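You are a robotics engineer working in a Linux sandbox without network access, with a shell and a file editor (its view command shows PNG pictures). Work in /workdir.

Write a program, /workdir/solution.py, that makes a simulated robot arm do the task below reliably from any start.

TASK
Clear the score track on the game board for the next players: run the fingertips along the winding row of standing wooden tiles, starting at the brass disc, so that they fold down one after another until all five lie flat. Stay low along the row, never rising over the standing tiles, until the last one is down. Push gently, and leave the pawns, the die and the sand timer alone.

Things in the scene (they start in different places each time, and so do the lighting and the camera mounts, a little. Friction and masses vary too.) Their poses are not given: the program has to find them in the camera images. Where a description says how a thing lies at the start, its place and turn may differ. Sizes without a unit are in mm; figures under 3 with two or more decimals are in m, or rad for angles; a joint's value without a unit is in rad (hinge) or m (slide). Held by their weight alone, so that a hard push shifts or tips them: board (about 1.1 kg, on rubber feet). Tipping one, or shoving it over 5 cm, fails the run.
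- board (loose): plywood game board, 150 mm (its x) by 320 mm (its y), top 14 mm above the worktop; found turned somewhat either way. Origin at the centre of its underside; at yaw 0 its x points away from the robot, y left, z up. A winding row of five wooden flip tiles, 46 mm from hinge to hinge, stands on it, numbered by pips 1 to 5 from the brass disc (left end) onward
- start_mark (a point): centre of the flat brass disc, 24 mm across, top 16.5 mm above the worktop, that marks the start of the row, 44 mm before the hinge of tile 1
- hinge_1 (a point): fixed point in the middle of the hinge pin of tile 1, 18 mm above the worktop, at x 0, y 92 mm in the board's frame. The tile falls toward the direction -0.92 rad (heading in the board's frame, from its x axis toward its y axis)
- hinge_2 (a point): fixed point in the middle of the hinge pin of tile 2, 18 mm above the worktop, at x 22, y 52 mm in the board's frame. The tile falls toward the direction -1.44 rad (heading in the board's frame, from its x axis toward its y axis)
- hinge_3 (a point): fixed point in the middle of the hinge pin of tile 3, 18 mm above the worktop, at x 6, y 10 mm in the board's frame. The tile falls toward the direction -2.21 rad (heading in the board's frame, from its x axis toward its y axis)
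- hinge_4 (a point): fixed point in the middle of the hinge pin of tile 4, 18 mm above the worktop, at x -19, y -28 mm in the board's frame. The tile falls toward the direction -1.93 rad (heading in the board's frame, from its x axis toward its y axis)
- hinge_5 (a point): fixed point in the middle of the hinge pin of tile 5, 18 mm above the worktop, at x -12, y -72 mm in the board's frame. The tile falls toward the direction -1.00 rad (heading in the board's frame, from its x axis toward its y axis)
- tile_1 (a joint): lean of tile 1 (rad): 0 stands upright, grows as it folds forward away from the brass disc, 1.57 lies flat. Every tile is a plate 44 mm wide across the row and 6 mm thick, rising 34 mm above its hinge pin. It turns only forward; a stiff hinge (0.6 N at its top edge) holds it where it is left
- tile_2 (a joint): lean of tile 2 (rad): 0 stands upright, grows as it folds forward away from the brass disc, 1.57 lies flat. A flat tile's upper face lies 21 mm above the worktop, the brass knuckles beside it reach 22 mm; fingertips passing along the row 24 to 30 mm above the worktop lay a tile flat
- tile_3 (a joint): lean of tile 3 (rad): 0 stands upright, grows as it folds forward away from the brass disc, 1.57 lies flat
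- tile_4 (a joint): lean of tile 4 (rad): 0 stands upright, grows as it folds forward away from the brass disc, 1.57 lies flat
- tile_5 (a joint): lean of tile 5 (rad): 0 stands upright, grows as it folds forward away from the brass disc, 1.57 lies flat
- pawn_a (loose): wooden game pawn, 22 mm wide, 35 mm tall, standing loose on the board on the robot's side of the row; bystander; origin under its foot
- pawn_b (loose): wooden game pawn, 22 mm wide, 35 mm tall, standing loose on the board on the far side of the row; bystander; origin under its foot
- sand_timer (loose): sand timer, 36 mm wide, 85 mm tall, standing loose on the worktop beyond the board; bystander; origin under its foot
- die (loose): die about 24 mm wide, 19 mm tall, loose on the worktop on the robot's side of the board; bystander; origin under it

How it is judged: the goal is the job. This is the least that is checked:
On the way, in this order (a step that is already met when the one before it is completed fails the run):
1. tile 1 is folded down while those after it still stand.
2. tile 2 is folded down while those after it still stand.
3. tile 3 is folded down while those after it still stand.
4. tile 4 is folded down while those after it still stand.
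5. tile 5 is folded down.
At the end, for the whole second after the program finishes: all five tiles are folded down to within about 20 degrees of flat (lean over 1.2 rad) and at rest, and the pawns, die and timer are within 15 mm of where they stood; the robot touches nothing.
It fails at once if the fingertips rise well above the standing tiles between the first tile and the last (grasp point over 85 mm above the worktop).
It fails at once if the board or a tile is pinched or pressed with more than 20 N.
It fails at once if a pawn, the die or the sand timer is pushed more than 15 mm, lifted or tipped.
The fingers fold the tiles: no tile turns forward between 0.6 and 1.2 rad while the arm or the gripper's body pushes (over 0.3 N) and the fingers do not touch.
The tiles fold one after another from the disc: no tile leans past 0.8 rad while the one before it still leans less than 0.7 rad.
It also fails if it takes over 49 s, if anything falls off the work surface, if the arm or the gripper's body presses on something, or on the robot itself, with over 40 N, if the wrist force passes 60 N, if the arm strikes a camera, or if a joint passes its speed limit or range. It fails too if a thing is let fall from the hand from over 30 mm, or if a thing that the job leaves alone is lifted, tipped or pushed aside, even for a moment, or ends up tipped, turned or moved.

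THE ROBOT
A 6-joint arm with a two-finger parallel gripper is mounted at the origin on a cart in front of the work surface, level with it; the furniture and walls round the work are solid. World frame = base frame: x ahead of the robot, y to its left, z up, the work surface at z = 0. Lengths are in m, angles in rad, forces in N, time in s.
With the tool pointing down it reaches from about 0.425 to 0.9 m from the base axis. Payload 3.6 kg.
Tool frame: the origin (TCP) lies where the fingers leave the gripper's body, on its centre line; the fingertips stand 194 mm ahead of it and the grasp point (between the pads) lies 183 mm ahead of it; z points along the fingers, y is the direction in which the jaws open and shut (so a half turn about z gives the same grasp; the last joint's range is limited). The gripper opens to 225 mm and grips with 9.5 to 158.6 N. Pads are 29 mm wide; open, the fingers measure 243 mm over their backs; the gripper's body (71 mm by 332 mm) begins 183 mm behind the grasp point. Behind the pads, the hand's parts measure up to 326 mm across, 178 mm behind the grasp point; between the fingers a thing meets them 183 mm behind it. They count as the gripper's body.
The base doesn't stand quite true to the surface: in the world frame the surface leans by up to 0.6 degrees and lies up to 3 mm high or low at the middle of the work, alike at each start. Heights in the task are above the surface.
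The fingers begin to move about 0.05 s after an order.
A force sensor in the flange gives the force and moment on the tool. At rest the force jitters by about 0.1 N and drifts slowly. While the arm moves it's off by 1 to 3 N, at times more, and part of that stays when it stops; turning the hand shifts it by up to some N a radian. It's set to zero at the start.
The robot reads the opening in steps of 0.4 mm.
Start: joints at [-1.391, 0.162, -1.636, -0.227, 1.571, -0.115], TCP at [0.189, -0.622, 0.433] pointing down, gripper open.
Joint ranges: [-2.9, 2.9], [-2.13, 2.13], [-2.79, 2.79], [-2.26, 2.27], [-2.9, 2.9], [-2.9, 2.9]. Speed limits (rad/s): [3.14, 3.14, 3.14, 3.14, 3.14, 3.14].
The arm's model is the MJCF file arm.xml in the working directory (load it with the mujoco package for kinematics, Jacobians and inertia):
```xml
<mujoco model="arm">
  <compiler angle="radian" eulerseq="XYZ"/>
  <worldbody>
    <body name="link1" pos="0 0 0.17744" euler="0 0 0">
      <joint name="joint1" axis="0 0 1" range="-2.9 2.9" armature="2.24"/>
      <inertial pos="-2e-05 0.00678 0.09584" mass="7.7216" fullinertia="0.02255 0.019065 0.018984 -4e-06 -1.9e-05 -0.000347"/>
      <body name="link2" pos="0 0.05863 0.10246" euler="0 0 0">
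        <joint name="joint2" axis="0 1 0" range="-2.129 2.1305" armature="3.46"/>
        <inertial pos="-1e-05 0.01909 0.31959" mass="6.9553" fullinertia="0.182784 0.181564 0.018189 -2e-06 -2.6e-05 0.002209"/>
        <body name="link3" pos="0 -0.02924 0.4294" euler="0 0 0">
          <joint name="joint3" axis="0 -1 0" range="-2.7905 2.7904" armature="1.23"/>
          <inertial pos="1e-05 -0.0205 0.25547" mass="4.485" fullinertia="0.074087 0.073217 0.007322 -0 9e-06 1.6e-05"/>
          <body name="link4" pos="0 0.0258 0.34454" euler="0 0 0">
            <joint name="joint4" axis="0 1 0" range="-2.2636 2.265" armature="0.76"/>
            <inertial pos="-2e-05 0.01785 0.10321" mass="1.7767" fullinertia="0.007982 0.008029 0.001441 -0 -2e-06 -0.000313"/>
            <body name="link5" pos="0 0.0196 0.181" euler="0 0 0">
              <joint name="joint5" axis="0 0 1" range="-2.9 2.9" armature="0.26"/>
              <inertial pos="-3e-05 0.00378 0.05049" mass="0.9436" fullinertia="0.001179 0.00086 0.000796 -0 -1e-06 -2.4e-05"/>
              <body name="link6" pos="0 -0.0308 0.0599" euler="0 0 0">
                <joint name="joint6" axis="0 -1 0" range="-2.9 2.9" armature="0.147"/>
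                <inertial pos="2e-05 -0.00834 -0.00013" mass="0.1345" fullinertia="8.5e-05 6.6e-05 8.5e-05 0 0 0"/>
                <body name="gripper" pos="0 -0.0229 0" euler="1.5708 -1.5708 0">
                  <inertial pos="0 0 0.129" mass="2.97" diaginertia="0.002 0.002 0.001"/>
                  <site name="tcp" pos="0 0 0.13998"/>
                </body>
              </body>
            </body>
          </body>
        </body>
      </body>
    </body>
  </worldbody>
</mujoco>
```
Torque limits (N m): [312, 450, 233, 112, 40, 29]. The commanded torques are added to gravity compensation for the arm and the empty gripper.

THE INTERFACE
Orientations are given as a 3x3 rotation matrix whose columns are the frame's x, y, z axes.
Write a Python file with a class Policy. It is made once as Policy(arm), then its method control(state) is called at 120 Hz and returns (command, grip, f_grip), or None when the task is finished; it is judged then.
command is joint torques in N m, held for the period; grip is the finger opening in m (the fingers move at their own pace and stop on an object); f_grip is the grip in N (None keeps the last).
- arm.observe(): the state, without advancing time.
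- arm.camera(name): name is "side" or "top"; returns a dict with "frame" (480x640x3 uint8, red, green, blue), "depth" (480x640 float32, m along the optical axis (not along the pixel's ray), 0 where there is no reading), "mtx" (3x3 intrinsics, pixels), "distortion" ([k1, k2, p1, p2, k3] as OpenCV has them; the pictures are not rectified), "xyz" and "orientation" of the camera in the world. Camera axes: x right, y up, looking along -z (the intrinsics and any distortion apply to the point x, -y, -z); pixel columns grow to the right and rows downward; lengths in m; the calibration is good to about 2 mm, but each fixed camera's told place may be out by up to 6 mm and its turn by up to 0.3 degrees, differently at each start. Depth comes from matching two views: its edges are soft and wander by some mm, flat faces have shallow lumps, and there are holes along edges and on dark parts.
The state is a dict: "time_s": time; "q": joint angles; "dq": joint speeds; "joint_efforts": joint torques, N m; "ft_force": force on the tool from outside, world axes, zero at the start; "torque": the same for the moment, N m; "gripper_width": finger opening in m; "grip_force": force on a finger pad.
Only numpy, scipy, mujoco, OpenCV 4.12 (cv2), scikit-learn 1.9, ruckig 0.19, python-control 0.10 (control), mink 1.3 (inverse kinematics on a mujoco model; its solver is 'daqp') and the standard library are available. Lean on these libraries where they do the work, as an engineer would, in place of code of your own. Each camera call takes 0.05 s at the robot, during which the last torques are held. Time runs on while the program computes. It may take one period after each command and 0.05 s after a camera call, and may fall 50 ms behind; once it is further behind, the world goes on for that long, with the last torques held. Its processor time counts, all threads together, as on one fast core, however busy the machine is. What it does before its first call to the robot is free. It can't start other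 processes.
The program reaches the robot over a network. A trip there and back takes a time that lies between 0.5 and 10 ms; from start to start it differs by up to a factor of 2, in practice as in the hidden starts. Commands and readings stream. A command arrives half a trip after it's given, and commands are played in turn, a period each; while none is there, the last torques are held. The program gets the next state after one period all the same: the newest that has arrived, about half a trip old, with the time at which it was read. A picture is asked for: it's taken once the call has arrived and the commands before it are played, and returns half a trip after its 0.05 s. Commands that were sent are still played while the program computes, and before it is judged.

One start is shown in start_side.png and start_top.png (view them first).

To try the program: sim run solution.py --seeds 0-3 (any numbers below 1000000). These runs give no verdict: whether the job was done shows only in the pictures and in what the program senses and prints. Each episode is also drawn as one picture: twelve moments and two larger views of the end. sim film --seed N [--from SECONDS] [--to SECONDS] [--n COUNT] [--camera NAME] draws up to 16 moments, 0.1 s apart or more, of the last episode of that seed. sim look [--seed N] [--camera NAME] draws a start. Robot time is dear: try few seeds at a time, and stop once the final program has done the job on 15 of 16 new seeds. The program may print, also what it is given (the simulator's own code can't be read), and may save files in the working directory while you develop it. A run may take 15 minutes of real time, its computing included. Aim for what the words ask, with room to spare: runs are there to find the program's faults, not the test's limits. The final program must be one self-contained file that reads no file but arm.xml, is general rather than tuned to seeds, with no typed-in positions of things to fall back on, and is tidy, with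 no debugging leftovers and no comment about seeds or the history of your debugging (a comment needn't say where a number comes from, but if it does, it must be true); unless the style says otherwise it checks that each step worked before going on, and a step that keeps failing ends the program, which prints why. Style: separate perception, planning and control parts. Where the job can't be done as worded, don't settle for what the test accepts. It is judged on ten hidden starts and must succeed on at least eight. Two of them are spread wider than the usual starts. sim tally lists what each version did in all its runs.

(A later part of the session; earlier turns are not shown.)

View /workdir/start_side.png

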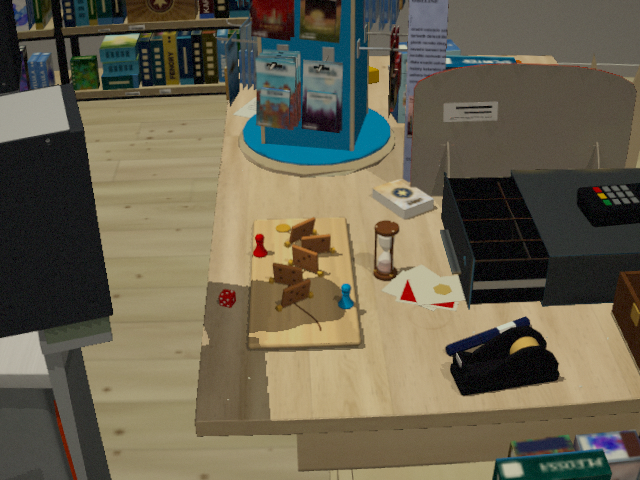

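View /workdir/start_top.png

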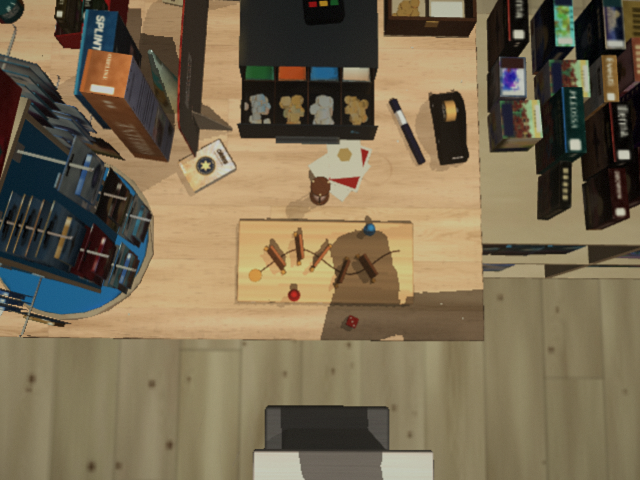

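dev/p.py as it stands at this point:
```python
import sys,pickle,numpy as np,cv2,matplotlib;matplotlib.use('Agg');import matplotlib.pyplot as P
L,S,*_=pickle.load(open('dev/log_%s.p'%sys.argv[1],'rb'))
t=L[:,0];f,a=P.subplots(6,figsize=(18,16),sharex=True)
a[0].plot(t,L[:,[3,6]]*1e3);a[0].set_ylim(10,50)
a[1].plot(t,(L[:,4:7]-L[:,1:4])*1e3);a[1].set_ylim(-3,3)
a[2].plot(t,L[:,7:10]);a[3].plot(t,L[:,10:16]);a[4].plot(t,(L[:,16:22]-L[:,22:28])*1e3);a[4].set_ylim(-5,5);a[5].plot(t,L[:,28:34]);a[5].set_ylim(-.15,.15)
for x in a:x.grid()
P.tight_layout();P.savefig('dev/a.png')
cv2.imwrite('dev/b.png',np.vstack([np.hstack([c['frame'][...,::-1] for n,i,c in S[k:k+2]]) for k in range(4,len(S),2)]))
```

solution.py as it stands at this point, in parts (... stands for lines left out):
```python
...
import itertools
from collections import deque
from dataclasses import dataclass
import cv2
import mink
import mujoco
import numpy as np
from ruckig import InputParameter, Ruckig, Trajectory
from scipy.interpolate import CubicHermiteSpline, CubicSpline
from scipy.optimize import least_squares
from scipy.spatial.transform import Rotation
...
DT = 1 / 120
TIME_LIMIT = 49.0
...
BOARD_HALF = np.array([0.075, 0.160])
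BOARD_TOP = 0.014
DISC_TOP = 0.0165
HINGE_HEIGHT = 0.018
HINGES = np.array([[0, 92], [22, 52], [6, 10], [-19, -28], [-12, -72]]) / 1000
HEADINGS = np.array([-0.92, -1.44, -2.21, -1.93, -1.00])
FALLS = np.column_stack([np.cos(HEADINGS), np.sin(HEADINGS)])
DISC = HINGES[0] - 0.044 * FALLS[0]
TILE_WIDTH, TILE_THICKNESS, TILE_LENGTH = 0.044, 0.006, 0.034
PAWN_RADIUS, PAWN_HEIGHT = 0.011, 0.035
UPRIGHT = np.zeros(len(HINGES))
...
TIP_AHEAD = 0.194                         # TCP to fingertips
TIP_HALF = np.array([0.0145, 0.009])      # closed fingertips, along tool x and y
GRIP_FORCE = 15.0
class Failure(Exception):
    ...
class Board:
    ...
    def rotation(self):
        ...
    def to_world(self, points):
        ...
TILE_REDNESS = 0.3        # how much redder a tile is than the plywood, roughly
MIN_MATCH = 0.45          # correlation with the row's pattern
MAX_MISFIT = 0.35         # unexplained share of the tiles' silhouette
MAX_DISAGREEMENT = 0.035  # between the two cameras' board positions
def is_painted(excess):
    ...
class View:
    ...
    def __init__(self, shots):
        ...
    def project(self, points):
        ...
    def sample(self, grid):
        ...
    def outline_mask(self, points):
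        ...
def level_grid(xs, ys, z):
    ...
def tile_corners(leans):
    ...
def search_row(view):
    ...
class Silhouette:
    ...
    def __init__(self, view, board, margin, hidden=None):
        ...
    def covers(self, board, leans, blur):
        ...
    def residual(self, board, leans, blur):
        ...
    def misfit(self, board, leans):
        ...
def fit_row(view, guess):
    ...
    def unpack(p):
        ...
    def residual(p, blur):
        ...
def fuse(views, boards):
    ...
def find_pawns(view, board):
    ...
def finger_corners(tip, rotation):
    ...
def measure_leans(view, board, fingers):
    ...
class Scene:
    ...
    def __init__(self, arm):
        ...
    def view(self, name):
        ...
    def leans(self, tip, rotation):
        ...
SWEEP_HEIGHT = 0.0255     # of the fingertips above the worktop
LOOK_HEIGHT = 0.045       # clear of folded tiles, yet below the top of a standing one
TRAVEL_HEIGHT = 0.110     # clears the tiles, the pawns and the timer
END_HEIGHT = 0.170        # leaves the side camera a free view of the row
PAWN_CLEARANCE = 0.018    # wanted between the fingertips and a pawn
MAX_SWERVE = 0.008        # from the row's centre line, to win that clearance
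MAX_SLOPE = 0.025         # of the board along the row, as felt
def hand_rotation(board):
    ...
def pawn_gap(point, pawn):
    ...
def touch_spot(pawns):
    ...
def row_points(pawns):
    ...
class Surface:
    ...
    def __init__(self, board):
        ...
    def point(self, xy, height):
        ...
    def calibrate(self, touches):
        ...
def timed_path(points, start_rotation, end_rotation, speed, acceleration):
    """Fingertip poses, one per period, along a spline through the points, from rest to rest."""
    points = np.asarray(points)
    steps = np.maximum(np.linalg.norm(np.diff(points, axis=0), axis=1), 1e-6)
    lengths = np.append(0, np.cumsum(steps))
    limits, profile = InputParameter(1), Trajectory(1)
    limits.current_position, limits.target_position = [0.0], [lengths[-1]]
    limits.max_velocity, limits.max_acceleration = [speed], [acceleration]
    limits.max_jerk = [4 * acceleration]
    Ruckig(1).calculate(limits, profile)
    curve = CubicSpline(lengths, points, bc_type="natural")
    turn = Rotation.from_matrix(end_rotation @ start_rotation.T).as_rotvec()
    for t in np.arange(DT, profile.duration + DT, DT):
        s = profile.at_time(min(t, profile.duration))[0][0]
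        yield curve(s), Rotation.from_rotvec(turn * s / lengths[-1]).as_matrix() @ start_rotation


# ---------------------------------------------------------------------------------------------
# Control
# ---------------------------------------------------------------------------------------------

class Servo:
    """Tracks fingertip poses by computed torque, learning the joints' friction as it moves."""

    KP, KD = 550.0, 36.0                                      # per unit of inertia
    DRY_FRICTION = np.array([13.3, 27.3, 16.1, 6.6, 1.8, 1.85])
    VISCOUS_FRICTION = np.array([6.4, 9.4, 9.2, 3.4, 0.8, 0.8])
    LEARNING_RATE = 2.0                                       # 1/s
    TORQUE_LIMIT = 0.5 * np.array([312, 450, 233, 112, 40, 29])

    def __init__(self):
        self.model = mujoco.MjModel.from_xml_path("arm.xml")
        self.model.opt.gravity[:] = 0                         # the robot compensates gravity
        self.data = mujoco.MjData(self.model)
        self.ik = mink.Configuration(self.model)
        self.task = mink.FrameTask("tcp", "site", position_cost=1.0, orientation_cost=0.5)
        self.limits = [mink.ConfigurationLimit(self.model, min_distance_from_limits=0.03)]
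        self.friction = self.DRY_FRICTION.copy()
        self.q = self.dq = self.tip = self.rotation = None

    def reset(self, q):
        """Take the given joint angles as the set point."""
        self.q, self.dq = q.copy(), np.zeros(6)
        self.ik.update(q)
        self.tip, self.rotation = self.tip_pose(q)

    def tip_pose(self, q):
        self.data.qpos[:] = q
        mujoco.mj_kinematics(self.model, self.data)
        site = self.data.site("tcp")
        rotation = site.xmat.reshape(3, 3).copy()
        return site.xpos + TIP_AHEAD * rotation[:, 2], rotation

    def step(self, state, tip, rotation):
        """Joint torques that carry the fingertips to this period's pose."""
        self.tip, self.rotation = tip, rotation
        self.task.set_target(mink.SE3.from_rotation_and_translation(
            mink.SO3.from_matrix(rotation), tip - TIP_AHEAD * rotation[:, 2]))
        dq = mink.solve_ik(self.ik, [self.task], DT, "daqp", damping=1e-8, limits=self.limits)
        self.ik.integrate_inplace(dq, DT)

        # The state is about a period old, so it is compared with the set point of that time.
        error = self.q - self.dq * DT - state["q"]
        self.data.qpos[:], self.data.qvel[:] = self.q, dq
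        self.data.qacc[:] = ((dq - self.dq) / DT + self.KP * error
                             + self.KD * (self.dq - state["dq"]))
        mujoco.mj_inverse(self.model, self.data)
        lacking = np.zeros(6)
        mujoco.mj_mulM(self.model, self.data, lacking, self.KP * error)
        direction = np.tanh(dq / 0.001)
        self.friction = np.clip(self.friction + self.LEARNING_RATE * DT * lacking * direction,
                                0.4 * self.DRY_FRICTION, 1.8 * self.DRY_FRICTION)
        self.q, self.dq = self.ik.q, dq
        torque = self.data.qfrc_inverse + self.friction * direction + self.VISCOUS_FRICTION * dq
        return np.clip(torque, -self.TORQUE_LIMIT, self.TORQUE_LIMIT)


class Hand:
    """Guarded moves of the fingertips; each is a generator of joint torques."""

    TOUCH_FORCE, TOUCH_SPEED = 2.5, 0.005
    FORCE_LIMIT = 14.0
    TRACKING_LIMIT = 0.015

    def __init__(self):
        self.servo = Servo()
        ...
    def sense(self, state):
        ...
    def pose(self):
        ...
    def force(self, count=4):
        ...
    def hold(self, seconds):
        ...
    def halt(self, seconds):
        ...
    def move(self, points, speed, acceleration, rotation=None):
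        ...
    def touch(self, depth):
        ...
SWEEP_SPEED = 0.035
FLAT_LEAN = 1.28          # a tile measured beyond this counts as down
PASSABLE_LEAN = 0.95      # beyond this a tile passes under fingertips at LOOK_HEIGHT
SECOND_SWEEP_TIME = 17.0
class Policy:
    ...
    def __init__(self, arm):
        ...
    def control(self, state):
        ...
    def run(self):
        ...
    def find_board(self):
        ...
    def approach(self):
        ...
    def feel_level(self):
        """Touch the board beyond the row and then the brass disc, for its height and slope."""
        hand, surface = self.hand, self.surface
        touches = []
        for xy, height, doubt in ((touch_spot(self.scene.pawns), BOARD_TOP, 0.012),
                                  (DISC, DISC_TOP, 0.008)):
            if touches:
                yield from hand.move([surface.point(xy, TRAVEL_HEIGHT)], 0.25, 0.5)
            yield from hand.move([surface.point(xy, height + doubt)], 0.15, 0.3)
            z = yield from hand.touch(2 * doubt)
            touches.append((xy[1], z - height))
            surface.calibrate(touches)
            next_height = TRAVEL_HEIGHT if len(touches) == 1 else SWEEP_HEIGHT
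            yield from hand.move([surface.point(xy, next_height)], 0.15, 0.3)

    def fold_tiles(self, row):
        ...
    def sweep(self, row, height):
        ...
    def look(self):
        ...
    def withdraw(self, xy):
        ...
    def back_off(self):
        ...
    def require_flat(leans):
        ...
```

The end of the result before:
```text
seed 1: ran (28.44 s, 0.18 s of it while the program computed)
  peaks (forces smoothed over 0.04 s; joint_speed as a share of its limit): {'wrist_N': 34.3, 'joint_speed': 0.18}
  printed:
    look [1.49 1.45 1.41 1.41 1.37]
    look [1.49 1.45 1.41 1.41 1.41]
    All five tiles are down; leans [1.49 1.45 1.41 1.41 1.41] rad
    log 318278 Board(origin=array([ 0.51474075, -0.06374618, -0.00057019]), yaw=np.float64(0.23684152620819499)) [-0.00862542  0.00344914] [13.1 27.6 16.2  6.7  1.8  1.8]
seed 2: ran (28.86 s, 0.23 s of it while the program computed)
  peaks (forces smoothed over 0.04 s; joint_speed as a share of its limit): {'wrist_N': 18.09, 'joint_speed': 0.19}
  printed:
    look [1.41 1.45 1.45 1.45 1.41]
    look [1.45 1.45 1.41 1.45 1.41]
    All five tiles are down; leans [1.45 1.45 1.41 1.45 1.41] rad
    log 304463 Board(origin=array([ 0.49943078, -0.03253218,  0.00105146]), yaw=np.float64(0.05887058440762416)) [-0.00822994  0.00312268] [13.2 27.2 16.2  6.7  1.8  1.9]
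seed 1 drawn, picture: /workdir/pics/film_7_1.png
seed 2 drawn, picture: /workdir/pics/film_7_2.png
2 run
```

```bash
cd /workdir; python3 dev/p.py 318278; python3 - <<'E'
import pickle,numpy as np
np.set_printoptions(precision=2,suppress=True,linewidth=200)
for k in(318278,304463):
    L=pickle.load(open(f'dev/log_{k}.p','rb'))[0]
    d=np.diff(L[:,10:16],axis=0);e=np.diff(L[:,41:47],axis=0)
    print([round(np.corrcoef(d[:-6,1],e[i:len(e)-6+i,1])[0,1],2) for i in range(6)])
    i=np.linalg.norm(L[:,7:10],axis=1).argmax()
    for r in L[i-16:i+12]:print(round(r[0],3),r[[3,6]]*1e3,r[7:10],r[10:14],r[29:32]*100)
E
```

View /workdir/dev/a.png

```text
[np.float64(-0.25), np.float64(-0.77), np.float64(0.83), np.float64(0.26), np.float64(-0.95), np.float64(0.42)]
1.55 [238.11 238.72] [  0.57  -1.4  -34.24] [ 15.75 -43.28  -7.39   1.81] [-19.52 -26.21  13.37]
1.558 [238.11 238.98] [ 1.15 -6.5  32.73] [ 18.   -54.7   -0.35  -0.42] [-15.43 -29.89  14.81]
1.567 [238.11 238.6 ] [-1.94  9.42 11.76] [ 14.47   4.09 -41.82  14.54] [-31.52  -7.44  -0.21]
1.575 [238.11 238.4 ] [ -1.19   6.12 -45.09] [ 14.51 -26.57 -18.89   6.09] [-23.61 -19.88   7.11]
1.583 [238.11 238.77] [  2.82 -10.33  15.81] [ 18.27 -66.78   7.79  -3.25] [-11.52 -33.97  15.12]
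1.592 [238.11 238.54] [-2.8   7.74 29.94] [ 15.42  -6.68 -35.23  12.26] [-27.65 -10.52  -0.06]
1.6 [238.11 238.16] [ -2.05  11.04 -42.54] [ 14.6   -7.64 -32.11   9.92] [-28.43 -12.     3.44]
1.608 [238.11 238.5 ] [ 2.39 -8.35 -5.81] [ 17.9  -68.76   9.78  -4.97] [-10.78 -34.39  16.56]
1.617 [238.11 238.5 ] [-2.26  2.43 42.82] [ 16.43 -24.49 -23.52   7.65] [-21.92 -16.23   2.9 ]
1.625 [238.11 238.  ] [ -2.85  11.56 -27.04] [ 14.08   5.98 -42.51  12.68] [-31.49  -5.44   0.62]
1.633 [238.11 238.19] [  2.54  -6.6  -27.24] [ 16.95 -60.01   4.28  -4.17] [-12.96 -30.69  15.65]
1.642 [238.11 238.4 ] [-1.04 -3.28 45.41] [ 17.82 -44.68  -8.93   1.64] [-15.84 -23.6    7.65]
1.65 [238.11 237.9 ] [-3.91 12.47 -4.7 ] [ 14.26  11.17 -46.02  12.97] [-32.3   -2.81   0.13]
1.658 [238.11 237.86] [  1.79  -0.45 -44.26] [ 15.35 -43.95  -6.75  -0.89] [-17.06 -24.2   11.38]
1.667 [238.11 238.25] [-0.29 -7.49 33.79] [ 18.2  -60.62   3.18  -3.24] [-11.06 -29.87  10.95]
1.675 [238.11 237.88] [-4.01  9.35 19.77] [ 15.52   5.85 -43.53  11.87] [-29.85  -3.52  -0.38]
1.683 [238.11 237.64] [  0.3    4.25 -49.05] [ 15.29 -22.68 -21.91   4.4 ] [-22.45 -15.7    4.7 ]
1.692 [238.11 238.09] [ 1.31 -9.88 13.71] [ 18.13 -70.37  10.78  -6.2 ] [ -8.02 -33.79  12.22]
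1.7 [238.11 237.96] [-3.05  2.14 38.43] [ 16.14  -9.4  -33.64   9.17] [-24.55  -8.91  -1.07]
1.708 [238.11 237.54] [ -0.92   6.7  -41.41] [ 14.08  -2.47 -36.31   8.48] [-27.52  -6.96   1.55]
1.717 [238.11 237.89] [  1.11  -7.96 -11.97] [ 17.4  -67.81  10.23  -7.55] [ -8.65 -32.62  14.73]
1.725 [238.11 238.01] [-1.65 -1.86 48.03] [ 17.14 -29.46 -19.82   4.8 ] [-18.02 -16.52  -0.08]
1.733 [238.11 237.5 ] [ -2.22  10.89 -21.91] [ 13.7    7.92 -43.42  10.25] [-29.79  -2.33   0.13]
1.742 [238.11 237.65] [  1.79  -5.38 -33.53] [ 16.65 -55.85   2.39  -5.54] [-11.7  -27.68  12.7 ]
1.75 [238.11 237.93] [-1.06 -4.43 42.37] [ 18.45 -47.64  -6.23  -0.76] [-12.45 -23.27   4.74]
1.758 [238.11 237.5 ] [-3.56  9.38  1.19] [ 14.8   10.74 -44.96  11.05] [-29.86  -1.4   -2.45]
1.767 [238.11 237.43] [  0.5    0.21 -45.05] [ 15.34 -38.48 -10.34  -1.  ] [-15.89 -20.17   6.88]
1.775 [238.11 237.84] [-1.12 -6.46 28.42] [ 17.83 -62.21   5.82  -5.14] [ -8.04 -29.68   7.67]
[np.float64(-0.17), np.float64(-0.66), np.float64(0.84), np.float64(0.26), np.float64(-0.83), np.float64(0.42)]
1.642 [238.1  237.91] [  1.38  -0.57 -22.2 ] [ 15.74 -35.38 -12.85   3.16] [-25.77 -28.1    5.75]
1.65 [238.1  238.09] [ 0.73 -5.21 16.55] [ 16.38 -44.39  -7.69   1.71] [-22.46 -30.71   6.28]
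1.658 [238.1  237.92] [-1.72  1.52  9.17] [ 14.75 -11.3  -31.05   9.52] [-31.82 -17.47  -0.02]
1.667 [238.1 237.8] [ -1.77   3.1  -25.43] [ 15.17 -26.66 -19.61   5.67] [-27.65 -23.77   2.57]
1.675 [238.1  238.03] [ 1.77 -5.26  6.86] [ 16.78 -49.1   -4.21   0.51] [-20.72 -32.11   6.82]
1.683 [238.1  237.96] [-0.41 -0.34 18.11] [ 16.   -17.83 -26.79   8.37] [-29.34 -19.36   0.07]
1.692 [238.1  237.76] [ -0.52   3.42 -22.65] [ 15.53 -16.75 -26.81   7.82] [-29.98 -18.97   1.16]
1.7 [238.1  237.96] [ 0.94 -4.9  -5.39] [ 16.45 -47.71  -3.6   -0.09] [-20.97 -31.99   7.8 ]
1.708 [238.1 238. ] [ 0.91 -2.64 22.58] [ 16.39 -26.22 -20.59   6.67] [-26.3  -22.51   0.23]
1.717 [238.1  237.75] [ -0.52   3.58 -14.92] [ 15.4   -9.92 -31.47   9.19] [-31.35 -15.67   0.14]
1.725 [238.1  237.85] [  1.18  -3.28 -16.61] [ 16.35 -43.4   -6.34   0.38] [-21.76 -29.6    7.81]
1.733 [238.1  237.98] [ 0.22 -4.91 23.63] [ 16.3  -36.04 -13.08   3.57] [-23.03 -25.85   3.35]
1.742 [238.1  237.72] [-1.69  2.27 -2.08] [ 15.2   -8.8  -32.32   9.28] [-31.04 -14.39  -0.01]
1.75 [238.1 237.7] [  0.49  -1.27 -23.92] [ 16.08 -36.18 -12.15   2.3 ] [-23.2  -25.48   5.58]
1.758 [238.1  237.92] [ 2.33 -7.25 17.14] [ 16.65 -43.97  -6.92   1.19] [-20.31 -28.59   5.35]
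1.767 [238.1  237.76] [-0.39  0.17  9.11] [ 15.5  -10.42 -30.9    8.8 ] [-29.98 -14.64   0.16]
1.775 [238.1  237.64] [ -0.52   2.7  -26.15] [ 15.63 -25.95 -19.51   4.88] [-25.61 -20.81   2.93]
1.783 [238.1  237.92] [ 1.36 -4.41  6.63] [ 17.05 -47.51  -3.64  -0.03] [-18.91 -29.96   6.36]
1.792 [238.1  237.87] [-0.92 -1.61 19.71] [ 15.89 -16.5  -26.94   7.91] [-27.45 -16.43  -0.04]
1.8 [238.1  237.67] [ -1.32   3.89 -22.46] [ 15.35 -16.38 -26.92   7.25] [-27.68 -15.86   1.23]
1.808 [238.1  237.88] [ 1.65 -2.75 -6.02] [ 16.54 -46.83  -3.12  -0.64] [-18.8  -29.61   7.57]
1.817 [238.1  237.94] [ 1.21 -1.86 23.06] [ 16.26 -26.29 -20.07   6.22] [-23.89 -20.07  -0.25]
1.825 [238.1  237.69] [  0.33   4.21 -14.53] [ 15.22 -10.9  -30.83   8.62] [-28.67 -13.09  -0.1 ]
1.833 [238.1 237.8] [  1.8   -1.56 -16.5 ] [ 16.35 -42.9   -6.77   0.05] [-19.33 -26.4    7.7 ]
1.842 [238.1  237.95] [ 2.8  -4.85 23.21] [ 16.3  -35.33 -13.63   3.53] [-20.69 -22.8    2.6 ]
1.85 [238.1  237.71] [-0.94  3.02 -2.33] [ 15.53  -8.8  -32.47   8.98] [-28.65 -11.44  -0.23]
1.858 [238.1  237.71] [  0.8    0.45 -23.11] [ 16.37 -34.73 -12.14   2.02] [-21.29 -23.01   5.38]
1.867 [238.1  237.91] [ 1.84 -6.26 17.87] [ 17.05 -42.86  -7.16   1.1 ] [-18.16 -25.87   4.79]
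```

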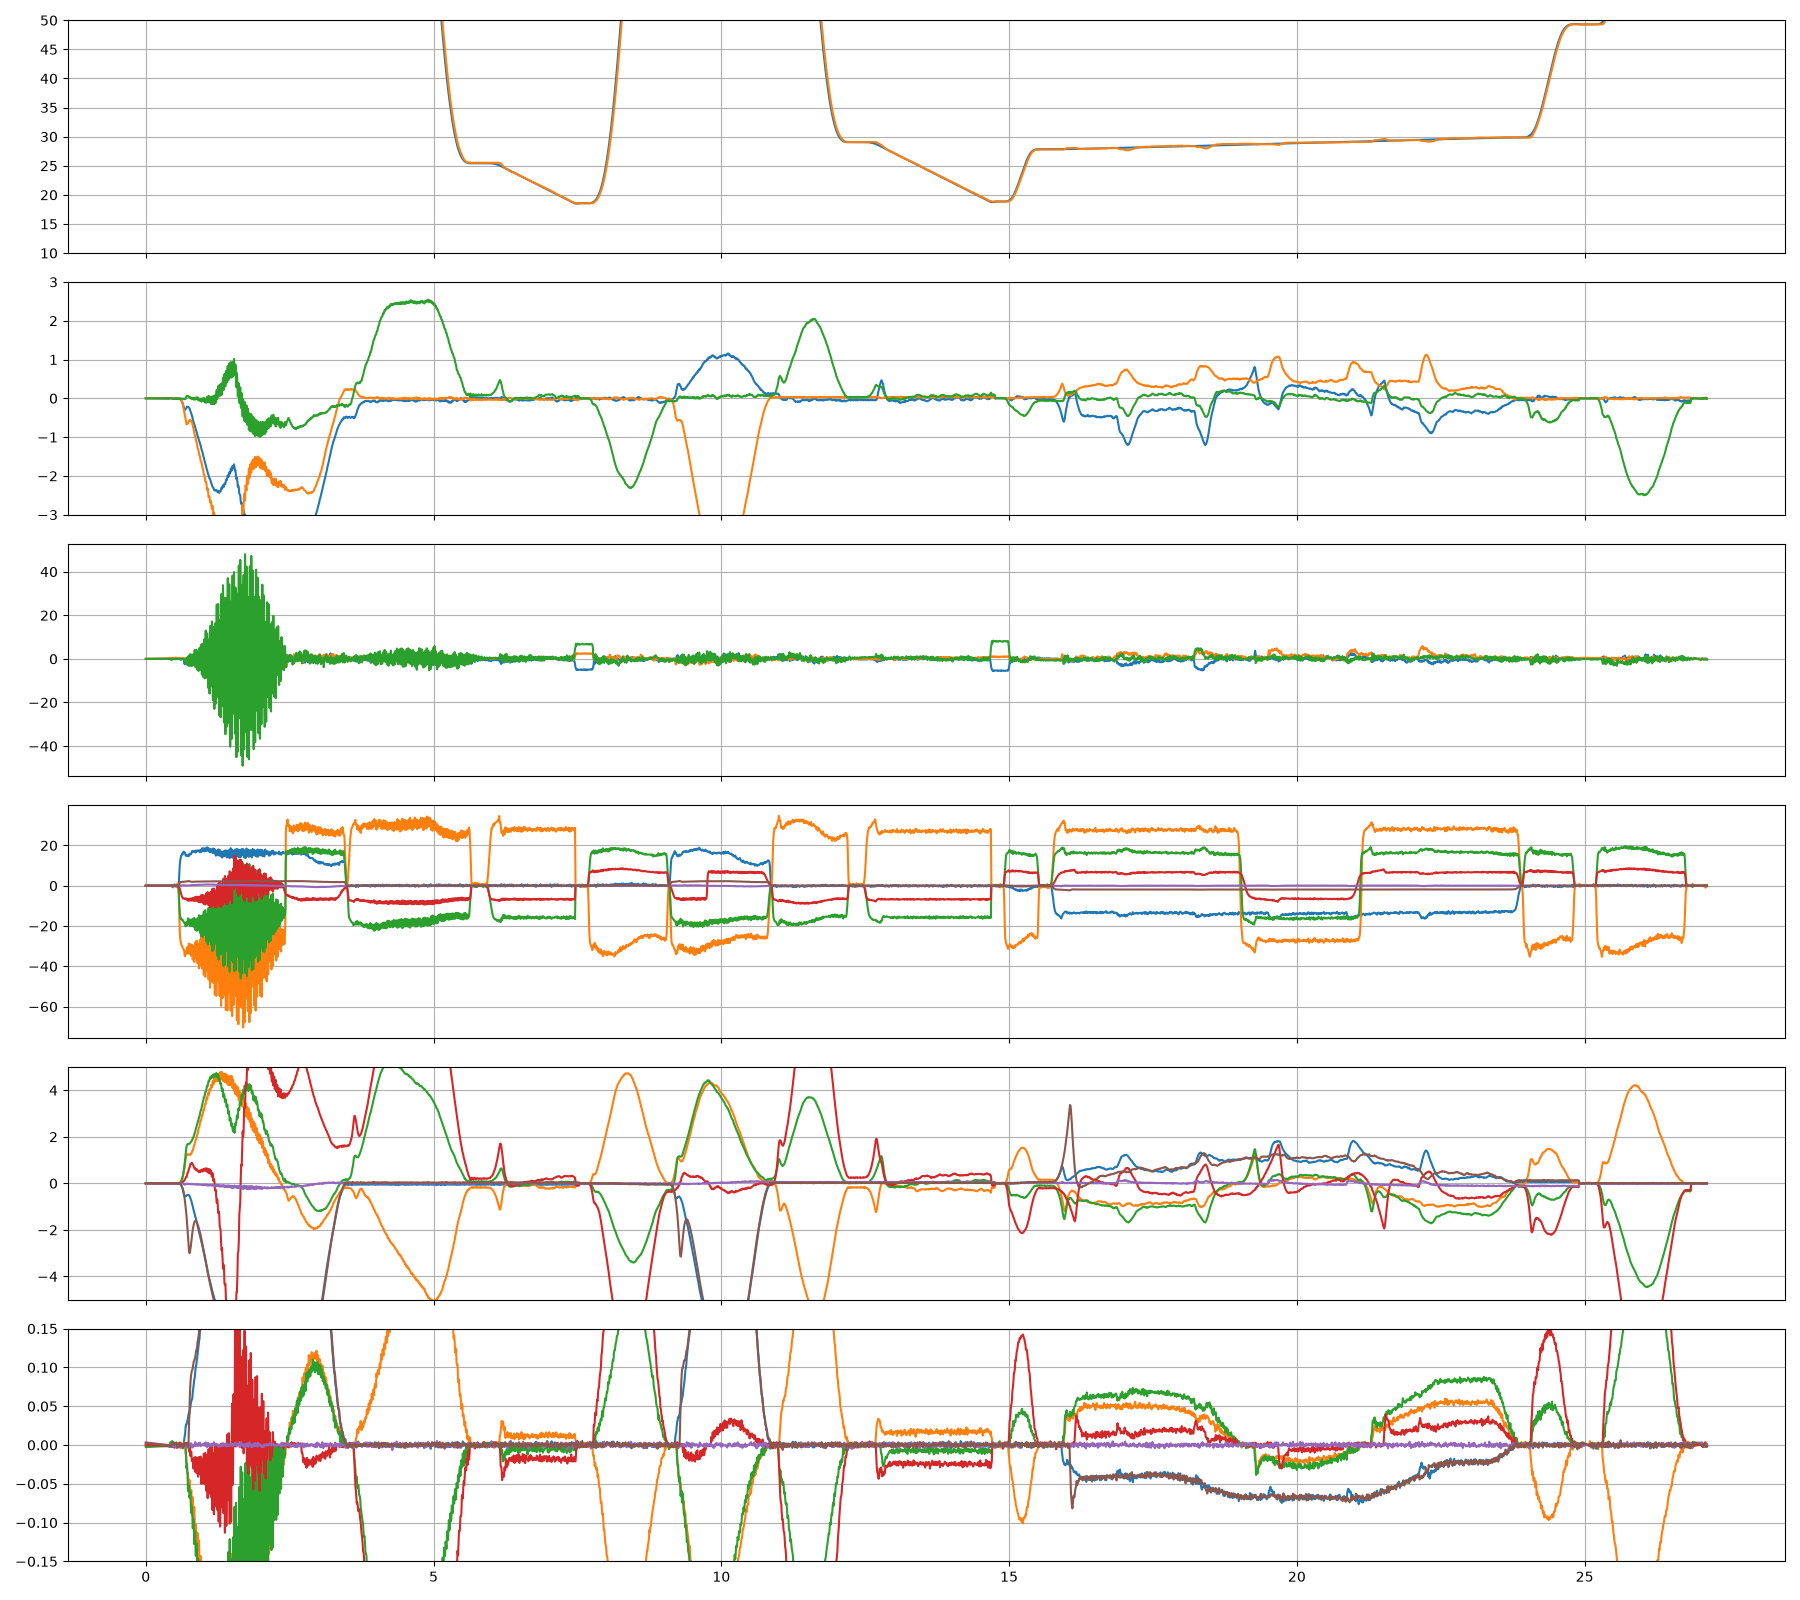

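```bash
cd /workdir; python3 - <<'E'
s=open('solution.py').read()
def rep(a,b):
    global s
    assert s.count(a)==1,a
    s=s.replace(a,b)
rep('''    """Tracks fingertip poses by computed torque, learning the joints' friction as it moves."""

    KP, KD = 550.0, 36.0                                      # per unit of inertia
''','''    """Tracks fingertip poses: joint PD, with inertia and learned friction fed forward."""

    KP = np.array([2200.0, 3000.0, 1500.0, 550.0, 160.0, 70.0])
    KD = np.array([120.0, 150.0, 75.0, 28.0, 9.0, 3.8])
''')
a=s.index("        # The state is about");b=s.index("        return np.clip(torque")
s=s[:a]+'''        self.data.qpos[:], self.data.qvel[:], self.data.qacc[:] = self.q, dq, (dq - self.dq) / DT
        mujoco.mj_inverse(self.model, self.data)

        # The state is about a period old, so it is compared with the set point of that time.
        spring = self.KP * (self.q - self.dq * DT - state["q"])
        # Averaging two periods keeps the damping from exciting the arm's own vibration.
        slip = self.dq - state["dq"]
        damping = self.KD * (slip + self.slip) / 2
        direction = np.tanh(dq / 0.0007)
        self.friction = np.clip(self.friction + self.LEARNING_RATE * DT * spring * direction,
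                                0.4 * self.DRY_FRICTION, 1.8 * self.DRY_FRICTION)
        self.q, self.dq, self.slip = self.ik.q, dq, slip
        torque = (self.data.qfrc_inverse + spring + damping
                  + self.friction * direction + self.VISCOUS_FRICTION * dq)
'''+s[b:]
rep("self.q = self.dq = self.tip","self.q = self.dq = self.slip = self.tip")
rep("self.q, self.dq = q.copy(), np.zeros(6)","self.q, self.dq, self.slip = q.copy(), np.zeros(6), np.zeros(6)")
rep("2.5, 0.005","2.5, 0.003")
rep("BOARD_TOP, 0.012","BOARD_TOP, 0.010");rep("DISC_TOP, 0.008","DISC_TOP, 0.006")
open('solution.py','w').write(s)
E
cat solution.py dev/tail.py > dev/run.py; sim run dev/run.py --seeds 1,3;python3 dev/p.py 318278
```

View /workdir/dev/a.png

```text
seed 1: ran (29.35 s, 0.18 s of it while the program computed)
  peaks (forces smoothed over 0.04 s; joint_speed as a share of its limit): {'wrist_N': 6.92, 'joint_speed': 0.18}
  printed:
    look [1.49 1.45 1.41 1.45 1.37]
    look [1.49 1.45 1.41 1.45 1.41]
    All five tiles are down; leans [1.49 1.45 1.41 1.45 1.41] rad
    log 318278 Board(origin=array([ 0.51474075, -0.06374618, -0.00057019]), yaw=np.float64(0.23684152620819499)) [-0.00866769  0.00347605] [13.1 27.6 16.2  6.7  1.8  1.8]
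seed 3: ran (12.67 s, 0.17 s of it while the program computed)
  peaks (forces smoothed over 0.04 s; joint_speed as a share of its limit): {'wrist_N': 13.7, 'joint_speed': 0.18}
  printed:
    Stopped: the hand met more resistance than a tile gives
    log 319728 Board(origin=array([5.23037969e-01, 9.42202961e-03, 2.43687793e-04]), yaw=np.float64(0.1642286451454168)) [0.         0.00394612] [13.2 27.6 15.9  6.7  1.8  1.9]
seed 1 drawn, picture: /workdir/pics/film_9_1.png
seed 3 drawn, picture: /workdir/pics/film_9_3.png
2 run
```

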